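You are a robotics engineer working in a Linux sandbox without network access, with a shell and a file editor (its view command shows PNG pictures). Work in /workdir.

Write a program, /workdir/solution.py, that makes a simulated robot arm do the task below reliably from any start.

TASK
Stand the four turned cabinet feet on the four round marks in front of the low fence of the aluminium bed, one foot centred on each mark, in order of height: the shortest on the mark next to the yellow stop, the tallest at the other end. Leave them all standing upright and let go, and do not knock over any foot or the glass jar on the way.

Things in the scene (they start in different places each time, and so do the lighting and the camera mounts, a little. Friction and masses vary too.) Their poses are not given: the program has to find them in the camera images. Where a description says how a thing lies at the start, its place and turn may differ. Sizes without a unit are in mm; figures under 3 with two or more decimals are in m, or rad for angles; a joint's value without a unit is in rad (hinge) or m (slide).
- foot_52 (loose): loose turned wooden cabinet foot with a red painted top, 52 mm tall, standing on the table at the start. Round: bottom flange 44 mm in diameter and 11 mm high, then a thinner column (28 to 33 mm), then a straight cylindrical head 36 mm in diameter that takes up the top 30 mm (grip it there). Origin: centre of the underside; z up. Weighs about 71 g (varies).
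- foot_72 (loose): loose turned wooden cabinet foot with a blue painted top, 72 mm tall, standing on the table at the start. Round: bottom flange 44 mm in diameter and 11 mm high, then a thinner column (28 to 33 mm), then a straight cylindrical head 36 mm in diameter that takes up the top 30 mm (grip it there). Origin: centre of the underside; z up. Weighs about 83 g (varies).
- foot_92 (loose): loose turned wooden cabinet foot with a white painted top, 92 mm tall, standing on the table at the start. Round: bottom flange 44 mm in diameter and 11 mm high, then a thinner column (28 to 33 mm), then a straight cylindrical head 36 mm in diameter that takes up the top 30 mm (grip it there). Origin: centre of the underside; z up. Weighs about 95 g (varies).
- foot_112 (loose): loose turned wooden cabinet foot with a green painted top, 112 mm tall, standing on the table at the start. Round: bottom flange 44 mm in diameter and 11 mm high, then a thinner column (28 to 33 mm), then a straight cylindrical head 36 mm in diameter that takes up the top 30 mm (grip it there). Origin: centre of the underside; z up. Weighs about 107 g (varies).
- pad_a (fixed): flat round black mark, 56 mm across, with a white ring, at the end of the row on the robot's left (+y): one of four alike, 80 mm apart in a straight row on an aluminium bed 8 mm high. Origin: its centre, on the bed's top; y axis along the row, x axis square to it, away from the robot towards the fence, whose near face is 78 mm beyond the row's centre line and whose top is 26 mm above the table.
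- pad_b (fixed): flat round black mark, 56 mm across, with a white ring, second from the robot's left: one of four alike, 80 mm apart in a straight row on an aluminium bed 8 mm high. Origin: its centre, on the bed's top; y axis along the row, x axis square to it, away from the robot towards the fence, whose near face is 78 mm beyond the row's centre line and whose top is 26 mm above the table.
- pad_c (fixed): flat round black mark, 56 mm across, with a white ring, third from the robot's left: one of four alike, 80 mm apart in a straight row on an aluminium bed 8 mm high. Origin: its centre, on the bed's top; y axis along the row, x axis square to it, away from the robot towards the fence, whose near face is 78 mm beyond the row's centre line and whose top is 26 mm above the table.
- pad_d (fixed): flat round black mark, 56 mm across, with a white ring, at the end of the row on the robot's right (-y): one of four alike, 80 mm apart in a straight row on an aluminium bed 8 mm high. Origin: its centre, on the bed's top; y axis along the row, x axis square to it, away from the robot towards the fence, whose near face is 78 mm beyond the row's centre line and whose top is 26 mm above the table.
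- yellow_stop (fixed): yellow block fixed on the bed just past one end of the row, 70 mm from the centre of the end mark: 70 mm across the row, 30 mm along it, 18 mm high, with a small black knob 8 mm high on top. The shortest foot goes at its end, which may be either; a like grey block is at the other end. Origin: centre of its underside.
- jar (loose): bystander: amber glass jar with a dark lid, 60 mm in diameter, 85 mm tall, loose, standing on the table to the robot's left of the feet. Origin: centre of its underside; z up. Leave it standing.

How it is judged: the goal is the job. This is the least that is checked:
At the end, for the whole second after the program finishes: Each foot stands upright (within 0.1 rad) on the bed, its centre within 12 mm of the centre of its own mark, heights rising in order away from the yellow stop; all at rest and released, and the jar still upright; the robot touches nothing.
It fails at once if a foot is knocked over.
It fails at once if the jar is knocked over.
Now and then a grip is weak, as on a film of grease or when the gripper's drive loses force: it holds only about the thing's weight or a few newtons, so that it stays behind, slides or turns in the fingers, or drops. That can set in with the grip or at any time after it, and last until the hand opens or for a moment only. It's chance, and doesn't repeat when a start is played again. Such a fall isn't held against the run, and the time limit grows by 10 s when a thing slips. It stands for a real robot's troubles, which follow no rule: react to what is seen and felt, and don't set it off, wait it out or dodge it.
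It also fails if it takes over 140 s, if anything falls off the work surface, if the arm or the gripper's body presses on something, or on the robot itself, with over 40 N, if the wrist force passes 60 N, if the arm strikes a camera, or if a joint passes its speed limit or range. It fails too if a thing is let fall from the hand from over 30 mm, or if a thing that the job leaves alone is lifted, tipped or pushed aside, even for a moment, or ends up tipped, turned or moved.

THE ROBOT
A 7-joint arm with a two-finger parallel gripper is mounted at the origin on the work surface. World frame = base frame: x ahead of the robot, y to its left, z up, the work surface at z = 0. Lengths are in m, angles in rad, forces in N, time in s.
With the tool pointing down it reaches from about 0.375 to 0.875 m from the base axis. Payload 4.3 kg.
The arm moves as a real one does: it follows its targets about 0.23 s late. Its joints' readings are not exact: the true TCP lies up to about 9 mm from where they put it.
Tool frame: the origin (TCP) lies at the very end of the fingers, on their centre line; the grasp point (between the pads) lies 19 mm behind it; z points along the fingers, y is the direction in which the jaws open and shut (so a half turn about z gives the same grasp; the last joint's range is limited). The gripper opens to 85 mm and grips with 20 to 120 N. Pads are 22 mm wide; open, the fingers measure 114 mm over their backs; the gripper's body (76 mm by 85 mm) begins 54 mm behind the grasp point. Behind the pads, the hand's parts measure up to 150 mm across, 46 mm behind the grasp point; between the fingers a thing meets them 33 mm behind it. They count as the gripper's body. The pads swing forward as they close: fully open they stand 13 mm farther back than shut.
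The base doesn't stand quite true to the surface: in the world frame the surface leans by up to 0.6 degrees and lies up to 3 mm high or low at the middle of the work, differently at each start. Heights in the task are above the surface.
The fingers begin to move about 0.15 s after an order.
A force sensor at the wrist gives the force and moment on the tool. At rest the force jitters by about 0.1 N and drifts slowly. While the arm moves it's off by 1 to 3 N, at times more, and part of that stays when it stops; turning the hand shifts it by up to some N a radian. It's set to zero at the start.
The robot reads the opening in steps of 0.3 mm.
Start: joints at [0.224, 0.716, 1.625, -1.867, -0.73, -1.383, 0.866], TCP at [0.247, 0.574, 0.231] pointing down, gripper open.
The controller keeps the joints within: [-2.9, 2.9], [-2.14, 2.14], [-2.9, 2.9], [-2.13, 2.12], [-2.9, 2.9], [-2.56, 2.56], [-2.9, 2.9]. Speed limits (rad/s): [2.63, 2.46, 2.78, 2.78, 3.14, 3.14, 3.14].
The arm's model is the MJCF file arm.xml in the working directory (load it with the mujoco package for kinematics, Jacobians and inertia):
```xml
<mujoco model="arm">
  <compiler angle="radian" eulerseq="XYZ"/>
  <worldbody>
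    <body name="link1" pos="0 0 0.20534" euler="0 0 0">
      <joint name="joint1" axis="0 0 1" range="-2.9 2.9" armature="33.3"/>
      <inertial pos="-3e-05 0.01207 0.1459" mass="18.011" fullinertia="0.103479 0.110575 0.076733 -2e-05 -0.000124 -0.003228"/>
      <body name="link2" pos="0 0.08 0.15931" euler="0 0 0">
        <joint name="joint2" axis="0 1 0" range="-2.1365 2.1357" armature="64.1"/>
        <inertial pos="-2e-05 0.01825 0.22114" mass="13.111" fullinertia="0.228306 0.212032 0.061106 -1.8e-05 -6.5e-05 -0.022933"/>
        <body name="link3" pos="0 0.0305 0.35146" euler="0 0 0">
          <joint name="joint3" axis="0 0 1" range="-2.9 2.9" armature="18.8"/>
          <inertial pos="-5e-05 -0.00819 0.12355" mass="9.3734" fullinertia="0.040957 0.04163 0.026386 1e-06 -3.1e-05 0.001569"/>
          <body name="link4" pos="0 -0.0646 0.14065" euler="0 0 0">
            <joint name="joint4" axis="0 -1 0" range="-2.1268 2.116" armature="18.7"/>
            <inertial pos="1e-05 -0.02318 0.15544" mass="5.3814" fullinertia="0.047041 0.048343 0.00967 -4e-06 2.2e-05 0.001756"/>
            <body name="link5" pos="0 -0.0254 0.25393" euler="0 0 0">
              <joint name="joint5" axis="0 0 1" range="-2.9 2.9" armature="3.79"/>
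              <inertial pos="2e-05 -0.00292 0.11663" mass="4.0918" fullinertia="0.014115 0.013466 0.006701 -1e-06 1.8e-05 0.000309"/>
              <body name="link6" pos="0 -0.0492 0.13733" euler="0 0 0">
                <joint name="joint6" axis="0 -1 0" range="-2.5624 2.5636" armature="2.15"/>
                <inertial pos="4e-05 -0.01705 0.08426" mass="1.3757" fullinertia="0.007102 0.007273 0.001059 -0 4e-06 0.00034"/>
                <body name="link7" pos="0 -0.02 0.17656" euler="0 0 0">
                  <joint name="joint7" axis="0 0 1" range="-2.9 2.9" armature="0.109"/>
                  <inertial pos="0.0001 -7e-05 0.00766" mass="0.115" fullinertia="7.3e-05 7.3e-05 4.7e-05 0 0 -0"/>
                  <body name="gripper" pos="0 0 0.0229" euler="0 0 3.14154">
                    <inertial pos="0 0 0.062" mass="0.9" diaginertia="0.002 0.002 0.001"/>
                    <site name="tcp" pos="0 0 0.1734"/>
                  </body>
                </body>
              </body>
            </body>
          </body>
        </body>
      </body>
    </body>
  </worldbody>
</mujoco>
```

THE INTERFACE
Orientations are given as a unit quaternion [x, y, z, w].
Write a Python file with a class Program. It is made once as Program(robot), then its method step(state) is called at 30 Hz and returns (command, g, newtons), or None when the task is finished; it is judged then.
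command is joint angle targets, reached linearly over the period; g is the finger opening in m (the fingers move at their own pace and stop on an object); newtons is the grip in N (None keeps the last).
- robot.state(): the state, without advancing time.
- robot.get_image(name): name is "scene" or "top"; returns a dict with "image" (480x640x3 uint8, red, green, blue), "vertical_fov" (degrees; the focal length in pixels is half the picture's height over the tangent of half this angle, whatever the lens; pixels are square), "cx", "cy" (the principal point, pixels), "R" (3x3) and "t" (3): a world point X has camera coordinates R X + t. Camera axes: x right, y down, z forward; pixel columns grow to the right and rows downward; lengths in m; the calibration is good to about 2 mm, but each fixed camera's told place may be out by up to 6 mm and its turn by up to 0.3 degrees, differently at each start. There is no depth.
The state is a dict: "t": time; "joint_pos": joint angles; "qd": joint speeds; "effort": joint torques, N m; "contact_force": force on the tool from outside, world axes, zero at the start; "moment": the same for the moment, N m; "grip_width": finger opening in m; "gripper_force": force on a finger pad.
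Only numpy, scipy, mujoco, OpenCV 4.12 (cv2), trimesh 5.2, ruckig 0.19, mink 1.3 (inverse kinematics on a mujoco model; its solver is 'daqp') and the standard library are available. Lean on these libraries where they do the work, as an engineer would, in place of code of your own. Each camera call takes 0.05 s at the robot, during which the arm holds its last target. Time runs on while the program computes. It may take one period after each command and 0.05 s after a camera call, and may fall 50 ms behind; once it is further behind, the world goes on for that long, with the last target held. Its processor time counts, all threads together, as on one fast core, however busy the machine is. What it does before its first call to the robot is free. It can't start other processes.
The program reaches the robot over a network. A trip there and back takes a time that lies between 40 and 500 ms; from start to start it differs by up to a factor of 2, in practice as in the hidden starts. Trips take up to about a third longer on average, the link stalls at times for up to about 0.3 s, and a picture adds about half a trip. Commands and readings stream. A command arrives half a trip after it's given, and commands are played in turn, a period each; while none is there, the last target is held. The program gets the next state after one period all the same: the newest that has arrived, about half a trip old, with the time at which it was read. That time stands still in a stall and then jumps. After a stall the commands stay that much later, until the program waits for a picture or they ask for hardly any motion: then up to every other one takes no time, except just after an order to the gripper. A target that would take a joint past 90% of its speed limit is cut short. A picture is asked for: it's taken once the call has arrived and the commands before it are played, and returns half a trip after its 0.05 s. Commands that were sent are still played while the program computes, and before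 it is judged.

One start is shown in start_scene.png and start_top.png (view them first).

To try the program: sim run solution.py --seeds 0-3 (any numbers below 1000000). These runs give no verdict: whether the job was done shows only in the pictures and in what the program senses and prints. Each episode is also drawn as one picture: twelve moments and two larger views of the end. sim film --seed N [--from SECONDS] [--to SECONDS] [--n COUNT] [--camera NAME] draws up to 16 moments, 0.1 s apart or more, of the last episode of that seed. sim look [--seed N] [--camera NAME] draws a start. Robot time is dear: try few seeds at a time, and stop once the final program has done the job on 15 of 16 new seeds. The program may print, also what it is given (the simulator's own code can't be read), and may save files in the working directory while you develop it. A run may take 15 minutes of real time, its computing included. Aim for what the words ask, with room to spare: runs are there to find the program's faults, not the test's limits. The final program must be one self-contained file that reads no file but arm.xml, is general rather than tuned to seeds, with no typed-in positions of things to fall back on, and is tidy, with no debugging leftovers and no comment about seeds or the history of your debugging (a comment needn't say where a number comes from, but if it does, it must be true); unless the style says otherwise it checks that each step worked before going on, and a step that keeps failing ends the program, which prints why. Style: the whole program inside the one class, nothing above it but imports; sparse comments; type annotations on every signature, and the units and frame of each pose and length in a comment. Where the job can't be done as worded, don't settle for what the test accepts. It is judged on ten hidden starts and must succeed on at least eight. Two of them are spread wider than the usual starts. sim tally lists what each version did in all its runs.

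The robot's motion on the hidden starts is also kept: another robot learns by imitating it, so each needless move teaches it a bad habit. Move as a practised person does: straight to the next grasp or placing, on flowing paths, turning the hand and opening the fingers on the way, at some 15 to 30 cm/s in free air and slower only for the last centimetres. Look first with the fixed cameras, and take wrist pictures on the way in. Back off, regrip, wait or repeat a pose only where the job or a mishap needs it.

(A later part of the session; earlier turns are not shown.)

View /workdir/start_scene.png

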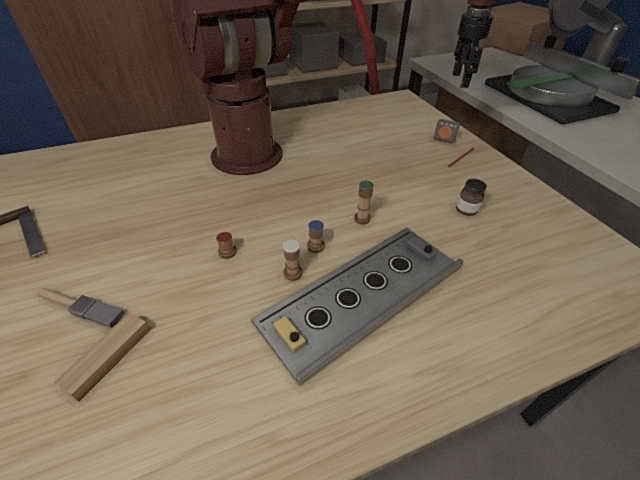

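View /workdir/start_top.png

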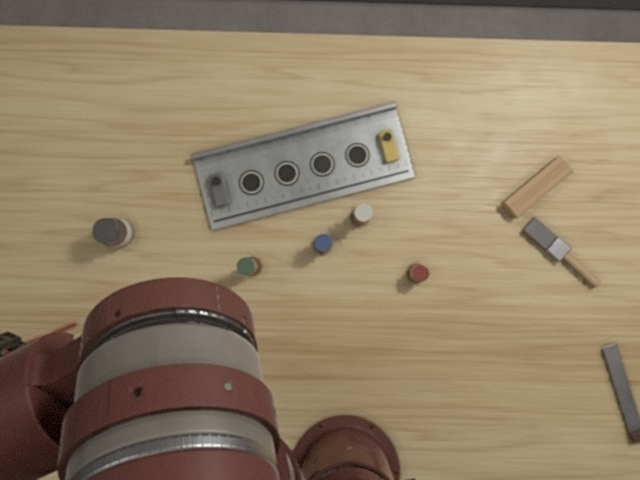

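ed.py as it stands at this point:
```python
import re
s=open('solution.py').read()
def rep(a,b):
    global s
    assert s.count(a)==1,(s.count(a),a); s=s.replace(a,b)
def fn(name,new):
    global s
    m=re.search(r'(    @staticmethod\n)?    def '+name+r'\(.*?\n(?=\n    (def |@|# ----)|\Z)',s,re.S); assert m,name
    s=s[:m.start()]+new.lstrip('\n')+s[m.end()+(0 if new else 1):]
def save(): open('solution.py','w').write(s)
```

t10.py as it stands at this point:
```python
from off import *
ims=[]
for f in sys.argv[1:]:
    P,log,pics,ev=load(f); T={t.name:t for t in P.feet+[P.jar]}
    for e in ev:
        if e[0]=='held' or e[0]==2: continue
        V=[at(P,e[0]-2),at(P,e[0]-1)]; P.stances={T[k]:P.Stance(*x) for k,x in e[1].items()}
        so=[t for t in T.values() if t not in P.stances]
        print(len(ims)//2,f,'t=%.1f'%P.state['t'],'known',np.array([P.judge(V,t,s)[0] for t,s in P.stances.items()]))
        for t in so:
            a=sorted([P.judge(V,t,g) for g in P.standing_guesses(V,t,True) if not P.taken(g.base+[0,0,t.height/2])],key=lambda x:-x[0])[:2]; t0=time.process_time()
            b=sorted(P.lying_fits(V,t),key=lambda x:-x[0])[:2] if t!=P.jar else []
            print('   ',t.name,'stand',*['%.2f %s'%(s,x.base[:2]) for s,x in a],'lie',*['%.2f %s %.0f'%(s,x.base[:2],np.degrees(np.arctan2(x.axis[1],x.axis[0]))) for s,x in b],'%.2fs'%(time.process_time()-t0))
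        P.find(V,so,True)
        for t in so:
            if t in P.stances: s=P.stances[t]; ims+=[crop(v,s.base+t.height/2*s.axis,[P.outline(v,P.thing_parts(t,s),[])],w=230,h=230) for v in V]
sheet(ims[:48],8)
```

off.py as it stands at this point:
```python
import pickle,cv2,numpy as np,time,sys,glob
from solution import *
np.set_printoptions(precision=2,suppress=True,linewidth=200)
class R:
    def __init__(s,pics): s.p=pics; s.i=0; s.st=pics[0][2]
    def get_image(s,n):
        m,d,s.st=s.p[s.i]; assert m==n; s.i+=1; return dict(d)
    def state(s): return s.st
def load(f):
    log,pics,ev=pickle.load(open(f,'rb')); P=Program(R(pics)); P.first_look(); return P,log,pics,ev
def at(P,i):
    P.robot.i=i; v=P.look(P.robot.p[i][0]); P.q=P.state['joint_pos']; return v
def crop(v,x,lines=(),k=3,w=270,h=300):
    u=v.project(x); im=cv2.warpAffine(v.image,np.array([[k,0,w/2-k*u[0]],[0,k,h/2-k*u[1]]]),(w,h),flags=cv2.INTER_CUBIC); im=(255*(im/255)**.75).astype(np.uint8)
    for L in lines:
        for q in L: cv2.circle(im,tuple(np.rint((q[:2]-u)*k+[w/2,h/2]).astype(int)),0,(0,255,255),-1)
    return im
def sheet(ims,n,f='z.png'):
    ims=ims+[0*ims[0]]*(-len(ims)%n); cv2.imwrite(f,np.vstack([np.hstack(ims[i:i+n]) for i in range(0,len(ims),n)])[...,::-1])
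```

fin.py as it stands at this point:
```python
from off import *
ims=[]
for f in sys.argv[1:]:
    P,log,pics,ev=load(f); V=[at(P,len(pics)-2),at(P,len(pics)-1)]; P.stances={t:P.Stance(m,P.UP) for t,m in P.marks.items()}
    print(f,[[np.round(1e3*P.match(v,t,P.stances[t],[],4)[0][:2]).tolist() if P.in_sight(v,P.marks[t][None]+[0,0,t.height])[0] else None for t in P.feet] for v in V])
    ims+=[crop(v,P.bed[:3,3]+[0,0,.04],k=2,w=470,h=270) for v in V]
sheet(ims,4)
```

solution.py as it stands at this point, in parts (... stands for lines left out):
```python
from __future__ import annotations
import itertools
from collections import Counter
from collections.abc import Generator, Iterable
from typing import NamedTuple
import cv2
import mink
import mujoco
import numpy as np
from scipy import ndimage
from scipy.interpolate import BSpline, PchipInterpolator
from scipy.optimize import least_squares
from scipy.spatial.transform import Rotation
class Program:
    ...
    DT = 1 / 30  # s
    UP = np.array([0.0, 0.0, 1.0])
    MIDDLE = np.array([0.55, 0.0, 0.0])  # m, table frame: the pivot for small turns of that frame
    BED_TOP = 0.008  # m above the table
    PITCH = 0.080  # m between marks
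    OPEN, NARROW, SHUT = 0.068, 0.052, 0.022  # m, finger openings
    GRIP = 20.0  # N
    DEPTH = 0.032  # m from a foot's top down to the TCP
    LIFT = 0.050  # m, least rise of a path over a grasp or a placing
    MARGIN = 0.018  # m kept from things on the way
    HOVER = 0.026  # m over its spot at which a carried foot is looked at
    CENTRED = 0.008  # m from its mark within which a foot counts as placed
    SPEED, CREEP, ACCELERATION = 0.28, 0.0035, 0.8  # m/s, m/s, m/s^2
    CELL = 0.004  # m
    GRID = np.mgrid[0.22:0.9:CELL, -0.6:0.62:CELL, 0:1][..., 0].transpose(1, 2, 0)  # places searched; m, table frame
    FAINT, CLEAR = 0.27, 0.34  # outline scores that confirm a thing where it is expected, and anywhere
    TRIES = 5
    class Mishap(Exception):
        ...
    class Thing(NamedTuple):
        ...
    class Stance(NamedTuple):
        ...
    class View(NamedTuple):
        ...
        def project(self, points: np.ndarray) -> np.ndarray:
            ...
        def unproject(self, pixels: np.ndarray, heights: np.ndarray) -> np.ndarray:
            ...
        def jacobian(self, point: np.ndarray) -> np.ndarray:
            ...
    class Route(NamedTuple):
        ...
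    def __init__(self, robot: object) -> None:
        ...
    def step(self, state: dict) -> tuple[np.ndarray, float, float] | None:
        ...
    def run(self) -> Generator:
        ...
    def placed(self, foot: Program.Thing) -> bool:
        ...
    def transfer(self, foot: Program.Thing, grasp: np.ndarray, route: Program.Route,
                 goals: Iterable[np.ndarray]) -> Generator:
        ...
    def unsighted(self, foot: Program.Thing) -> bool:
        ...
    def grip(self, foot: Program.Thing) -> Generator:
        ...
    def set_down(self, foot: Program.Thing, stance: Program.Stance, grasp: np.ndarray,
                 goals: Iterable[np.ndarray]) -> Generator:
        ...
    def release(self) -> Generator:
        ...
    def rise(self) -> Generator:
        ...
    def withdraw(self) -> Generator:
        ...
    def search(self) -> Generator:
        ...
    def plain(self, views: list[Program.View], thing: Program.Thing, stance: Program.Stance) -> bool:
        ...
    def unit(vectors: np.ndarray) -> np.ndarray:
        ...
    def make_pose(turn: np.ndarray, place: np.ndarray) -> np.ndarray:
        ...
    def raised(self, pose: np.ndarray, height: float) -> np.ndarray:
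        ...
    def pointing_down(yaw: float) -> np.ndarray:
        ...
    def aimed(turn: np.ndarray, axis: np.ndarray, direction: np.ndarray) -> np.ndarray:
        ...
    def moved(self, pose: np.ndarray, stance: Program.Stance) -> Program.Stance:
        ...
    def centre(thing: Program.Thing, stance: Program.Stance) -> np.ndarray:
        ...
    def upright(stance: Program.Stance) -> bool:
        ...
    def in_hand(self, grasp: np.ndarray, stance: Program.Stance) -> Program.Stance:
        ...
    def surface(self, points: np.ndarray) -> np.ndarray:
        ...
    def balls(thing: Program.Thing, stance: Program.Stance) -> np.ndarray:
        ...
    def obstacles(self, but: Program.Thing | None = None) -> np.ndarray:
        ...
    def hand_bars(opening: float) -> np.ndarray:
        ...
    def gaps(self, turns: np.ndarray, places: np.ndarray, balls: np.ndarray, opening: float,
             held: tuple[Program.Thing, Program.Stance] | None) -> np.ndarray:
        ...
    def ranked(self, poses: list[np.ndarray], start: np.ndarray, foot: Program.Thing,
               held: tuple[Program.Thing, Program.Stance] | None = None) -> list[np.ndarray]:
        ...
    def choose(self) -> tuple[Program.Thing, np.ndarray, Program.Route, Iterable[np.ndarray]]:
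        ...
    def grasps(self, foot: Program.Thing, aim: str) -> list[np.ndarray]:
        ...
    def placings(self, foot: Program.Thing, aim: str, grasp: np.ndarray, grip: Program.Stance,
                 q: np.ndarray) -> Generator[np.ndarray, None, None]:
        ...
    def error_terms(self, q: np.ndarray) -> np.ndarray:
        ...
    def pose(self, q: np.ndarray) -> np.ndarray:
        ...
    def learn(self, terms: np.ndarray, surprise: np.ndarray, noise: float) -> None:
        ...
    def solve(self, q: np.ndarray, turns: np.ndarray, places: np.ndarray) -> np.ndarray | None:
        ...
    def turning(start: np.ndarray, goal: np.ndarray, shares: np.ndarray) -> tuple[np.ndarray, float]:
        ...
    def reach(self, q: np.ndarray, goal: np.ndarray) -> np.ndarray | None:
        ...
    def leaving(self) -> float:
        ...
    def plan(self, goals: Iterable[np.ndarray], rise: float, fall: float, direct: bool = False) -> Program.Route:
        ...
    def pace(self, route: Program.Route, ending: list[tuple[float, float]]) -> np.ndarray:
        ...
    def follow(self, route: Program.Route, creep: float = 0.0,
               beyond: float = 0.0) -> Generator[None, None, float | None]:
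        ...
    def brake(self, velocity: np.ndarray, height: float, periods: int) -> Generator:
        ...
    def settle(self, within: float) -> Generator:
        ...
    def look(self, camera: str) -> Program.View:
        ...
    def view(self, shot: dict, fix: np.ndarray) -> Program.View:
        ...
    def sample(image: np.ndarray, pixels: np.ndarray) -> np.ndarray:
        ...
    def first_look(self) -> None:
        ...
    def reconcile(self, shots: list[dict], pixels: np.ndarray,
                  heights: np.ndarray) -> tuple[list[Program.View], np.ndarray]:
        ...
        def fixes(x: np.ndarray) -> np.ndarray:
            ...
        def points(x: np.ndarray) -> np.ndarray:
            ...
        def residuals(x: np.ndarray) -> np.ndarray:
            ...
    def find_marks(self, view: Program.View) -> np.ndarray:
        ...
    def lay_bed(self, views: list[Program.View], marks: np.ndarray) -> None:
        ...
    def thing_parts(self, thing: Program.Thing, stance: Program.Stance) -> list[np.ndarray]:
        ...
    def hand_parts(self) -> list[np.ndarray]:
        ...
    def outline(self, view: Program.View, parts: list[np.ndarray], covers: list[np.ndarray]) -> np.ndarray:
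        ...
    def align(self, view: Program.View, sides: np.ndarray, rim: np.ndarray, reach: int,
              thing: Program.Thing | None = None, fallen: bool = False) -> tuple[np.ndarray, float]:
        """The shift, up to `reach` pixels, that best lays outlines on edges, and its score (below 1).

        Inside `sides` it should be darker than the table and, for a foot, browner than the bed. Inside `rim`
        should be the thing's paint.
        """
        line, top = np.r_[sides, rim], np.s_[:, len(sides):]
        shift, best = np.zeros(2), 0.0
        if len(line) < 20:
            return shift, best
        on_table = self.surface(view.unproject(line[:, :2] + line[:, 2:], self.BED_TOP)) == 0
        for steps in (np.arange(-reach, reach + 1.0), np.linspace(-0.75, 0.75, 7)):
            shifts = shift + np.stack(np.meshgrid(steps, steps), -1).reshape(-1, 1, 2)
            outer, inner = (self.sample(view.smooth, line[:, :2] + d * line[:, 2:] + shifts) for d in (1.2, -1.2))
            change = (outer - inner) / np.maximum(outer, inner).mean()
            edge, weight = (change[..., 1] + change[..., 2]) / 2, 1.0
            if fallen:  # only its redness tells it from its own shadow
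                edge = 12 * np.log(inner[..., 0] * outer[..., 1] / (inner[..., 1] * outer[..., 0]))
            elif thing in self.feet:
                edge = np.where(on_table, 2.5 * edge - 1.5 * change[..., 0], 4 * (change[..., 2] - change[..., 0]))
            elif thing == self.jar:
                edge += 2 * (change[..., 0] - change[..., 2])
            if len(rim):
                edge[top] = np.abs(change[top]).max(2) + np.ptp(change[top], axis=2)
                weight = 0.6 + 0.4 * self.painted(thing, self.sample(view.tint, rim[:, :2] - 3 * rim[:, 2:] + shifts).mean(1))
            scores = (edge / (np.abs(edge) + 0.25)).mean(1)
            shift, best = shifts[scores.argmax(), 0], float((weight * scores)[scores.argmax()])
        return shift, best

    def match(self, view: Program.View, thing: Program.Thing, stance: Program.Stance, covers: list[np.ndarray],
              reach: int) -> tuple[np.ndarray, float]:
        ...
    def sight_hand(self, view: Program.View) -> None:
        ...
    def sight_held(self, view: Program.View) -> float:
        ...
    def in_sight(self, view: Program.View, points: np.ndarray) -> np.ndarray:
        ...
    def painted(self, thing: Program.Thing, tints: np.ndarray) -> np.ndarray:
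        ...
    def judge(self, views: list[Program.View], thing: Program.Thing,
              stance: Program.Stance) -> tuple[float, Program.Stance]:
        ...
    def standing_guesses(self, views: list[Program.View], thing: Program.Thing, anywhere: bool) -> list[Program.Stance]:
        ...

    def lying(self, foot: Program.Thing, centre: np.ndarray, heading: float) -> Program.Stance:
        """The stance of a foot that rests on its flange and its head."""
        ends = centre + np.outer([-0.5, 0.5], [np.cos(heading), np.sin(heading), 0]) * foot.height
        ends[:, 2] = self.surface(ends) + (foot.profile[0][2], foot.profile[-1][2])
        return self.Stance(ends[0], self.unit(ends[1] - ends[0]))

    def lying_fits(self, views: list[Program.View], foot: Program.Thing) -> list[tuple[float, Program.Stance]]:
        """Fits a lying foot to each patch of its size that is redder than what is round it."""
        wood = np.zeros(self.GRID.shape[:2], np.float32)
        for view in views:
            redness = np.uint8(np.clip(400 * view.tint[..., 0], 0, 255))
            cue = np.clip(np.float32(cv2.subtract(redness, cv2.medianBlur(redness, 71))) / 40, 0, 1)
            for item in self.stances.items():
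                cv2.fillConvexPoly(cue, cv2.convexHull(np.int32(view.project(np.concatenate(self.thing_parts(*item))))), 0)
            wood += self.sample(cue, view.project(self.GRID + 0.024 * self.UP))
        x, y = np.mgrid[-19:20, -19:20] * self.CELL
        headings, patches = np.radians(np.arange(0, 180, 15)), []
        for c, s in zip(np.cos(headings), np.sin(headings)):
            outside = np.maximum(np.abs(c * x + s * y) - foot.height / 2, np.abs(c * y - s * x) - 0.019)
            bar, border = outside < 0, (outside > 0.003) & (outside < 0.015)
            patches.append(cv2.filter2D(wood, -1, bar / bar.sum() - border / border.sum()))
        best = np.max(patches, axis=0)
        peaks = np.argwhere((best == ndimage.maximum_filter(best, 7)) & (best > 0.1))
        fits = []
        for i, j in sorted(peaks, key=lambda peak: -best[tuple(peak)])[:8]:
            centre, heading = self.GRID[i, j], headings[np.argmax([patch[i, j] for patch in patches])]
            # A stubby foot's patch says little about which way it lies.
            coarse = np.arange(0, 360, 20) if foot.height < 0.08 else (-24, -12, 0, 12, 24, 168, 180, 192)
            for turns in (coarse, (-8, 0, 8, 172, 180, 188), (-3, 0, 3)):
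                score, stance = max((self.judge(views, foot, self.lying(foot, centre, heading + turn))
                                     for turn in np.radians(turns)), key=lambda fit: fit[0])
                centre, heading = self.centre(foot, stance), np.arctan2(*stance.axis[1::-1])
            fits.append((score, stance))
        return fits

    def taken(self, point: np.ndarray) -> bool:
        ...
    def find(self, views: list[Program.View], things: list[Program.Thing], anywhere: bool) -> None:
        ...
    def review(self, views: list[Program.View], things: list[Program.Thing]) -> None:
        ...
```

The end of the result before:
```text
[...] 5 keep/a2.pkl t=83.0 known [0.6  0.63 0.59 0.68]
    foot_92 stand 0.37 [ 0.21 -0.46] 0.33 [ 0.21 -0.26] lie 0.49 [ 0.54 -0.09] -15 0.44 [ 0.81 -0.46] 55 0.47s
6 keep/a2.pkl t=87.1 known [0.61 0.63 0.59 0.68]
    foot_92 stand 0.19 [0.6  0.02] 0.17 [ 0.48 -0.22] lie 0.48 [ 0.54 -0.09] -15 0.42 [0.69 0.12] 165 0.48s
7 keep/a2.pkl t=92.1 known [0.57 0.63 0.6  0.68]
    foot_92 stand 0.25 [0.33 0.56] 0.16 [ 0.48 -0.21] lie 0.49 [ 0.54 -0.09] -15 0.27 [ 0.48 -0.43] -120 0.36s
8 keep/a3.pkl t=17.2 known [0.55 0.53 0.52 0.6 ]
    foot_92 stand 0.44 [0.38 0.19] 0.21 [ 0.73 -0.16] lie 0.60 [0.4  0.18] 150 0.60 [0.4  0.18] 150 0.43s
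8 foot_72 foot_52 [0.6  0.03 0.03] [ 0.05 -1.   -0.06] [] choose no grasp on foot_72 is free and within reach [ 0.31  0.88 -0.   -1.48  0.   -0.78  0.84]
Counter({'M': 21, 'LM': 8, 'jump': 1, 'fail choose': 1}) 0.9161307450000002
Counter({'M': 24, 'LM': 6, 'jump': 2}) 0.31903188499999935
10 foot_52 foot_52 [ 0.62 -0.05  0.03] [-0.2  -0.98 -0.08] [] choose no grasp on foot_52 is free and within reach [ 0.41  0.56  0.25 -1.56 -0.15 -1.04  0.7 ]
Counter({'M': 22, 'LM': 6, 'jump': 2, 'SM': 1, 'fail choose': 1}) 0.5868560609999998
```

```bash
cd /workdir; python - <<'E'
from ed import *
rep("            fits.append((score, stance))\n","            fits.append((0.8 * score, stance))  # without paint to match, chance fits score higher\n")
save()
E
OMP_NUM_THREADS=1 python t10.py keep/c[689].pkl >/dev/null; python -c "
import cv2; cv2.imwrite('z.png',cv2.imread('z.png')[:460])"
```

View /workdir/z.png

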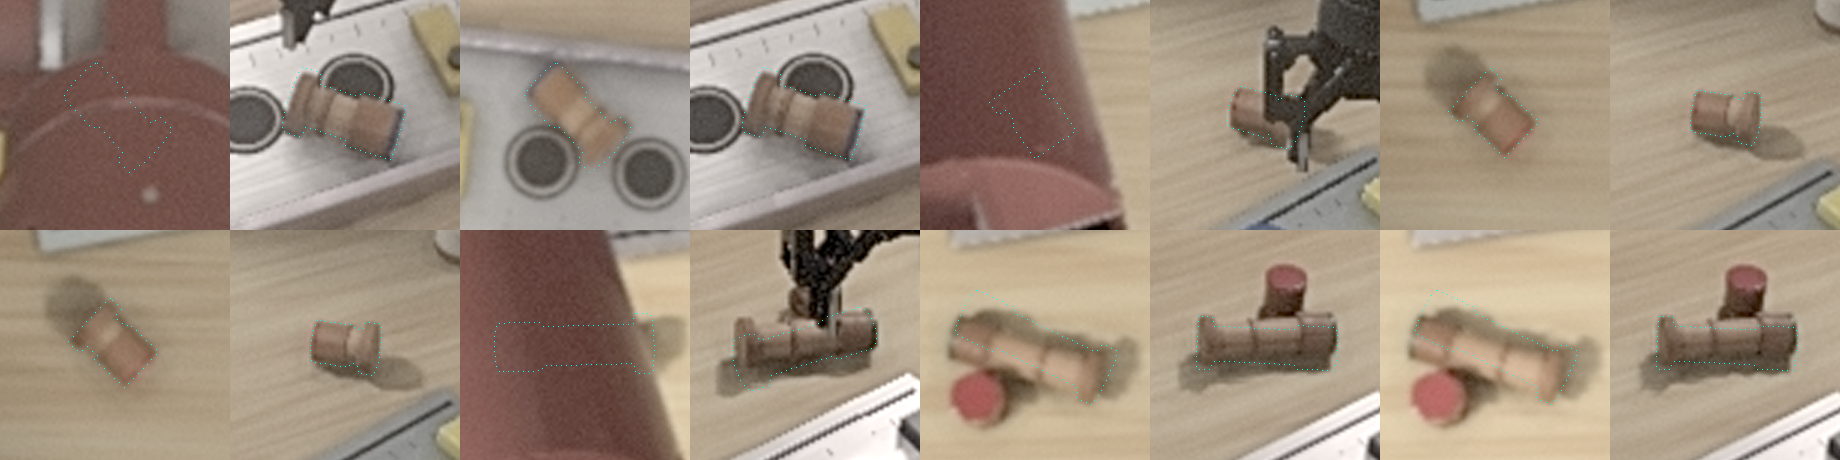

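```bash
cd /workdir; python - <<'E'
from ed import *
rep("            fits.append((0.8 * score, stance))  # without paint to match, chance fits score higher\n","            fits.append((score, stance))\n")
rep("edge = 12 * np.log","edge = 6 * np.log")
rep("(-8, 0, 8, 172, 180, 188), (-3, 0, 3))","(-14, -7, 0, 7, 14, 170, 180, 190), (-3, 0, 3))")
rep("[:8]:\n            centre","[:6]:\n            centre")
save()
E
export OMP_NUM_THREADS=1; python t10.py keep/c[689].pkl | head -16 | grep stand;  python t10.py keep/a[123].pkl | grep stand; python - <<'E'
from off import *
P,log,pics,ev=load('keep/c9.pkl'); V=[at(P,len(pics)-2),at(P,len(pics)-1)]; f=P.feet[3]; del P.stances[f]
for h in (63,70,75,80):
    s=P.lying(f,np.array([.487,.21,0]),np.radians(h)); print(h,P.judge(V,f,s),[P.match(v,f,s,[],4) for v in V])
E
```

```text
    foot_72 stand 0.21 [0.65 0.09] 0.18 [ 0.63 -0.19] lie 0.46 [ 0.66 -0.02] 45 0.30 [ 0.79 -0.01] 0 0.50s
    foot_72 stand 0.23 [ 0.22 -0.4 ] 0.20 [ 0.31 -0.2 ] lie 0.57 [ 0.66 -0.02] 45 0.17 [0.22 0.05] 79 0.52s
    foot_52 stand 0.22 [0.25 0.49] 0.19 [0.24 0.5 ] lie 0.51 [0.5  0.19] -145 0.30 [0.26 0.47] 117 0.48s
    foot_52 stand 0.09 [ 0.71 -0.01] 0.08 [ 0.73 -0.08] lie 0.60 [0.49 0.21] -132 0.27 [ 0.75 -0.45] -139 0.52s
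    foot_52 stand 0.08 [ 0.73 -0.08] lie 0.61 [0.49 0.21] -132 0.27 [ 0.75 -0.45] -139 0.49s
    foot_112 stand 0.33 [ 0.71 -0.13] 0.29 [0.5  0.23] lie 0.39 [0.51 0.15] 90 0.29 [ 0.77 -0.13] -175 0.41s
    foot_112 stand 0.27 [ 0.68 -0.14] 0.21 [ 0.74 -0.13] lie 0.39 [0.47 0.16] 63 0.29 [ 0.77 -0.13] -176 0.42s
    foot_112 stand 0.27 [ 0.71 -0.13] 0.25 [ 0.21 -0.32] lie 0.38 [0.47 0.16] 63 0.25 [ 0.45 -0.46] -108 0.39s
    foot_92 stand 0.50 [0.41 0.17] 0.29 [0.24 0.2 ] lie 0.52 [0.43 0.16] 150 0.29 [0.3  0.58] 105 0.43s
    foot_92 stand 0.33 [0.65 0.11] 0.29 [0.41 0.1 ] lie 0.53 [ 0.6  -0.11] -72 0.42 [ 0.63 -0.19] 149 0.40s
    foot_92 stand 0.18 [ 0.62 -0.14] 0.16 [ 0.48 -0.22] lie 0.46 [ 0.6  -0.11] -72 0.28 [0.37 0.24] -9 0.44s
    foot_92 stand 0.16 [0.63 0.15] 0.14 [ 0.62 -0.14] lie 0.46 [ 0.62 -0.19] 105 0.25 [0.37 0.23] 2 0.45s
    foot_92 stand 0.16 [0.62 0.01] 0.16 [ 0.68 -0.04] lie 0.52 [ 0.61 -0.1 ] 172 0.26 [ 0.75 -0.11] 0 0.36s
    foot_92 stand 0.37 [ 0.21 -0.46] 0.33 [ 0.21 -0.26] lie 0.40 [ 0.54 -0.09] -15 0.35 [ 0.81 -0.46] 53 0.43s
    foot_92 stand 0.19 [0.6  0.02] 0.17 [ 0.48 -0.22] lie 0.40 [ 0.54 -0.09] -15 0.29 [0.67 0.12] 168 0.50s
    foot_92 stand 0.25 [0.33 0.56] 0.16 [ 0.48 -0.21] lie 0.40 [ 0.54 -0.09] -15 0.21 [ 0.48 -0.43] -123 0.38s
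    foot_92 stand 0.44 [0.38 0.19] 0.21 [ 0.73 -0.16] lie 0.48 [0.39 0.18] 150 0.48 [0.39 0.18] 150 0.42s
63 (np.float64(0.3801964008623051), Stance(base=array([0.47, 0.16, 0.02]), axis=array([ 0.45,  0.89, -0.04]))) [(array([0., 0., 0.]), 0.2962159812450409), (array([0., 0., 0.]), 0.46468156576156616)]
70 (np.float64(0.36407042449875276), Stance(base=array([0.47, 0.16, 0.02]), axis=array([ 0.34,  0.94, -0.04]))) [(array([-0.  ,  0.01,  0.  ]), 0.34353959560394287), (array([0., 0., 0.]), 0.4021632671356201)]
75 (np.float64(0.08534798278688148), Stance(base=array([0.48, 0.16, 0.02]), axis=array([ 0.26,  0.97, -0.04]))) [(array([-0.  ,  0.01,  0.  ]), 0.3428560495376587), (array([ 0.02, -0.  ,  0.  ]), 0.42234817147254944)]
80 (np.float64(0.03212834341415665), Stance(base=array([0.48, 0.15, 0.02]), axis=array([ 0.17,  0.98, -0.04]))) [(array([-0.01,  0.01,  0.  ]), 0.2759963274002075), (array([ 0.01, -0.  ,  0.  ]), 0.3824014663696289)]
```

```bash
cd /workdir; python - <<'E'
from ed import *
rep("for turn in np.radians(turns)), key=lambda fit: fit[0])","for turn in np.radians(turns)),\n                                    key=lambda fit: fit[0] + self.head_first(views, foot, fit[1]))")
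rep("    def lying_fits(",'''    def head_first(self, views: list[Program.View], foot: Program.Thing, stance: Program.Stance) -> float:
        """Positive if a lying foot's ends are guessed the right way round: its head is redder than its column."""
        spine = stance.base + np.outer([0.017, foot.height - 0.017], stance.axis)
        total = 0.0
        for view in views:
            skin = spine + 0.016 * self.unit(np.cross(stance.axis, np.cross(view.eye - stance.base, stance.axis)))
            if self.in_sight(view, skin).all():
                column, head = self.sample(view.tint, view.project(skin[None]))[0, :, 0]
                total += 0.4 * np.clip(head - column, -0.1, 0.1)
        return total

    def lying_fits(''')
save()
E
export OMP_NUM_THREADS=1; python t10.py keep/c[68].pkl keep/a2.pkl | grep stand | head -8 | sed 's/stand.*lie//'; sh godrop.sh 6-9; sh show2.sh | grep -v review
```

```text
    foot_72  0.46 [ 0.66 -0.02] 45 0.30 [ 0.79 -0.01] 0 0.57s
    foot_72  0.57 [ 0.66 -0.02] 45 0.16 [0.3  0.58] 114 0.60s
    foot_52  0.51 [0.5  0.19] -145 0.34 [0.26 0.5 ] 160 0.55s
    foot_52  0.60 [0.49 0.21] -131 0.27 [ 0.75 -0.45] -139 0.59s
    foot_52  0.61 [0.49 0.21] -132 0.27 [ 0.75 -0.45] -139 0.57s
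    foot_92  0.51 [ 0.61 -0.1 ] -78 0.42 [ 0.63 -0.19] 149 0.43s
    foot_92  0.50 [ 0.63 -0.19] 110 0.28 [0.37 0.24] -9 0.47s
    foot_92  0.43 [ 0.61 -0.19] 97 0.25 [0.37 0.23] 2 0.47s
seed 6: ran (64.08 s, 4.73 s of it while the program computed)
  peaks (forces smoothed over 0.04 s; joint_speed as a share of its limit): {'wrist_N': 23.31, 'joint_speed': 0.47}
  printed:
    5.24 grip foot_112 w 35.2 F 23 yaw -0
    8.09   held shift [-1.7 -0.  -0. ] turn 0.00 sc 0.57
    15.00 grip foot_92 w 35.6 F 21 yaw -20
    18.16   held shift [ 1.8 -0.1 -0. ] turn 0.00 sc 0.52
    22.61 grip foot_72 w 35.6 F 20 yaw -20
    24.23 INJECT DROP foot_72 50
    foot_72: it slipped out of the fingers
    25.61 find ('foot_72', ([664.5, -17.5,  30. ]), ([ 7.1,  7.1, -0.6]), (0.45))
    28.92 find ('foot_72', ([665.6, -18.1,  30. ]), ([ 7.1,  7.1, -0.6]), (0.56))
    33.58 grip foot_72 w 34.6 F 20 yaw 45
    36.04   held shift [2.1 0.3 0. ] turn 0.00 sc 0.17
    38.81 find ('foot_72', ([511.3,  92.3,  22. ]), ([-3.9,  9.2, -0.6]), (0.42))
    42.77 find ('foot_72', ([510. ,  88.9,  22. ]), ([-1.2,  9.9, -0.6]), (0.49))
    43.98 find ('foot_72', ([509.8,  88.4,  22. ]), ([-1.2,  9.9, -0.6]), (0.48))
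    48.81 grip foot_72 w 35.2 F 23 yaw -83
    52.63   held shift [6.3 0.9 0. ] turn 0.00 sc 0.22
    57.17 grip foot_52 w 35.6 F 20 yaw 10
    59.63   held shift [1.1 2.2 0. ] turn 0.00 sc 0.49
    Done: all four feet stand on their marks.
seed 7: ran (40.43 s, 1.1 s of it while the program computed)
  peaks (forces smoothed over 0.04 s; joint_speed as a share of its limit): {'wrist_N': 30.94, 'joint_speed': 0.32}
  printed:
    5.09 grip foot_112 w 35.6 F 21 yaw -20
    8.21   held shift [ 0.6 -1.1  0. ] turn 0.00 sc 0.61
    13.88 grip foot_92 w 35.2 F 22 yaw -10
    16.43   held shift [1.4 1.4 0. ] turn 0.00 sc 0.65
    20.36 grip foot_72 w 35.6 F 20 yaw -50
    22.46   held shift [0.2 0.4 0. ] turn 0.00 sc 0.56
    26.50 grip foot_52 w 35.6 F 20 yaw -40
    27.51 INJECT DROP foot_52 31
    foot_52: it slipped out of the fingers
    28.93 find ('foot_52', ([599.5,  67.1,   8. ]), ([ 0.,  0., 10.]), (0.49)) ('jar', ([474.5, 130. ,   0. ]), ([ 0.,  0., 10.]), np.float64(0.39))
    31.68 find ('foot_52', ([600.8,  66.7,   8. ]), ([ 0.,  0., 10.]), (0.62)) ('jar', ([423.5, 323.2,   0. ]), ([ 0.,  0., 10.]), np.float64(0.46))
    34.42 grip foot_52 w 35.6 F 21 yaw -10
    36.26   held shift [-0.6  0.4 -0. ] turn 0.00 sc 0.58
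    Done: all four feet stand on their marks.
seed 8: ran (51.67 s, 2.35 s of it while the program computed)
  peaks (forces smoothed over 0.04 s; joint_speed as a share of its limit): {'wrist_N': 17.7, 'joint_speed': 0.54}
  printed:
    6.52 grip foot_112 w 35.6 F 22 yaw 30
    9.14   held shift [-2.4  2.7 -0. ] turn 0.00 sc 0.53
    15.39 grip foot_92 w 35.6 F 20 yaw -10
    18.33   held shift [2.1 0.1 0. ] turn 0.00 sc 0.53
    22.82 grip foot_72 w 35.2 F 21 yaw -30
    24.92   held shift [-1.6  1.4 -0. ] turn 0.00 sc 0.60
    29.35 grip foot_52 w 35.6 F 20 yaw -30
    30.23 INJECT DROP foot_52 27
    foot_52: it slipped out of the fingers
    31.43 find ('foot_52', ([545.1, 105.9,  22. ]), ([-9.9, -1.2, -0.8]), (0.58))
    32.45 find ('foot_52', ([545.2, 105.9,  22. ]), ([-9.9, -1.2, -0.8]), (0.57))
    37.70 grip foot_52 w 35.2 F 24 yaw 7
    40.91   held shift [ 7.2 -5.6 -0. ] turn 0.00 sc 0.00
    45.08 grip foot_52 w 35.6 F 20 yaw -20
    47.08   held shift [-4.7  2.3 -0. ] turn 0.00 sc 0.52
    Done: all four feet stand on their marks.
seed 9: ran (65.05 s, 5.18 s of it while the program computed)
  peaks (forces smoothed over 0.04 s; joint_speed as a share of its limit): {'wrist_N': 18.68, 'joint_speed': 0.53}
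  printed:
    5.40 grip foot_112 w 35.2 F 23 yaw 10
    6.63 INJECT DROP foot_112 38
    foot_112: it slipped out of the fingers
    7.88 find ('foot_112', ([627.3, 203.4,  30. ]), ([-8.3, -5.4, -1.1]), (0.41)) ('jar', ([455.5, 423.6,   0. ]), ([ 0.,  0., 10.]), np.float64(0.25))
    10.63 find ('foot_112', ([541.1, 148.5,  22. ]), ([8.3, 5.6, 0.4]), (0.52)) None
    14.62 find ('foot_112', ([540.8, 148.3,  22. ]), ([8.3, 5.6, 0.4]), (0.51)) ('jar', ([420.6, 444.4,   0. ]), ([ 0.,  0., 10.]), np.float64(0.59))
    19.26 grip foot_112 w 27.2 F 21 yaw 34
    21.64   held shift [1.  0.2 0. ] turn 0.00 sc 0.17
    24.16 find ('foot_112', ([517.5, 140.4,  22. ]), ([ -0.2, -10. ,  -0.4]), (0.47))
    28.05 find ('foot_112', ([520.1,  28.1,  22. ]), ([-1.4,  9.9, -0.4]), (0.58))
    29.10 find ('foot_112', ([520.3,  28.2,  22. ]), ([-1.4,  9.9, -0.4]), (0.57))
    33.59 grip foot_112 w 35.2 F 22 yaw -82
    36.44   held shift [-1.8 -0.6  0. ] turn 0.00 sc 0.03
    43.37 grip foot_92 w 35.2 F 20 yaw -20
    45.92   held shift [-3.1  4.  -0. ] turn 0.00 sc 0.49
    50.51 grip foot_72 w 35.2 F 21 yaw -40
    52.46   held shift [-1.  2. -0.] turn 0.00 sc 0.59
    57.30 grip foot_52 w 35.6 F 19 yaw -40
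    60.38   held shift [-0.2  2.  -0. ] turn 0.00 sc 0.64
    Done: all four feet stand on their marks.
4 run
```

```bash
cd /workdir; for s in 6 7 8 9; do cp data/run$s.pkl keep/d$s.pkl; done; python fin.py keep/d*.pkl; grep -E 'review.*\] [0-9.]+ [0-9]|drawn' out.txt | tail -14; sim tally | tail -4; cp $(grep 'seed 9 drawn' out.txt | awk '{print $NF}') z2.png
```

View /workdir/z2.png

```text
keep/d6.pkl [[None, [-3.0, 2.0], [1.0, 1.0], [5.0, 1.0]], [[-2.0, -0.0], [-1.0, 0.0], [2.0, -0.0], [5.0, 0.0]]]
keep/d7.pkl [[None, [-1.0, -1.0], [-1.0, 2.0], [4.0, -0.0]], [[1.0, 1.0], [2.0, -1.0], [1.0, 1.0], [5.0, -2.0]]]
keep/d8.pkl [[None, [0.0, -3.0], [-1.0, -0.0], [3.0, 1.0]], [[3.0, 0.0], [4.0, -2.0], [1.0, -0.0], [5.0, 1.0]]]
keep/d9.pkl [[None, None, [3.0, -1.0], [4.0, -4.0]], [[1.0, -0.0], [3.0, 1.0], [3.0, -2.0], [5.0, -4.0]]]
    31.43 review [ 2.  -1.8] [-0.2 -0. ] [4.8 0.9] 0.0 0.56 0.53 0.56
    32.45 review [ 2.2 -2. ] [-0.5  0.1] [4.5 1. ] 0.0 0.56 0.53 0.55
    50.26 review [3.4 0.4] [ 3.1 -2.3] [-0.1 -0.2] [4.4 0.9] 0.0 0.56 0.53 0.56 0.48
    7.88 review [-236.4  313.7] [-163.  -72.] [-200.  -265.5] 0.58 0.35 0.53 0.22
    10.63 review [-234.3  315.2] [-163.3  -72. ] [-200.5 -265.5] 0.58 0.54 0.54
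    14.62 review [-234.2  315.3] [-163.5  -72. ] [-199.7 -265.6] 0.59 0.54 0.48
    24.16 review [-233.9  315.9] [-163.1  -71.9] [-200.2 -265.6] 0.58 0.51 0.53 0.6
    28.05 review [-233.9  315.4] [-163.   -72.3] [-200.2 -265.7] 0.59 0.53 0.54 0.58
    29.10 review [-234.6  315.7] [-163.3  -72.3] [-200.5 -265.4] 0.58 0.54 0.53 0.57
    63.62 review [ 1.  -0.4] [4.  0.2] [ 3.  -1.4] [ 4.6 -4.2] 0.59 0.55 0.51 0.4 0.58
seed 6 drawn, picture: /workdir/pics/film_37_6.png
seed 7 drawn, picture: /workdir/pics/film_37_7.png
seed 8 drawn, picture: /workdir/pics/film_37_8.png
seed 9 drawn, picture: /workdir/pics/film_37_9.png
version 6, dev.py: 4 runs, on seeds 2-5; peak wrist force 48 N, highest fall 0 mm, largest shift of a thing to be left alone 0 mm
version 7, dev.py: 4 runs, on seeds 6-9; peak wrist force 18 N, highest fall 41 mm, largest shift of a thing to be left alone 0 mm
version 8, dev.py: 4 runs, on seeds 6-9; peak wrist force 31 N, highest fall 41 mm, largest shift of a thing to be left alone 0 mm
The program as it stands hasn't run.
```

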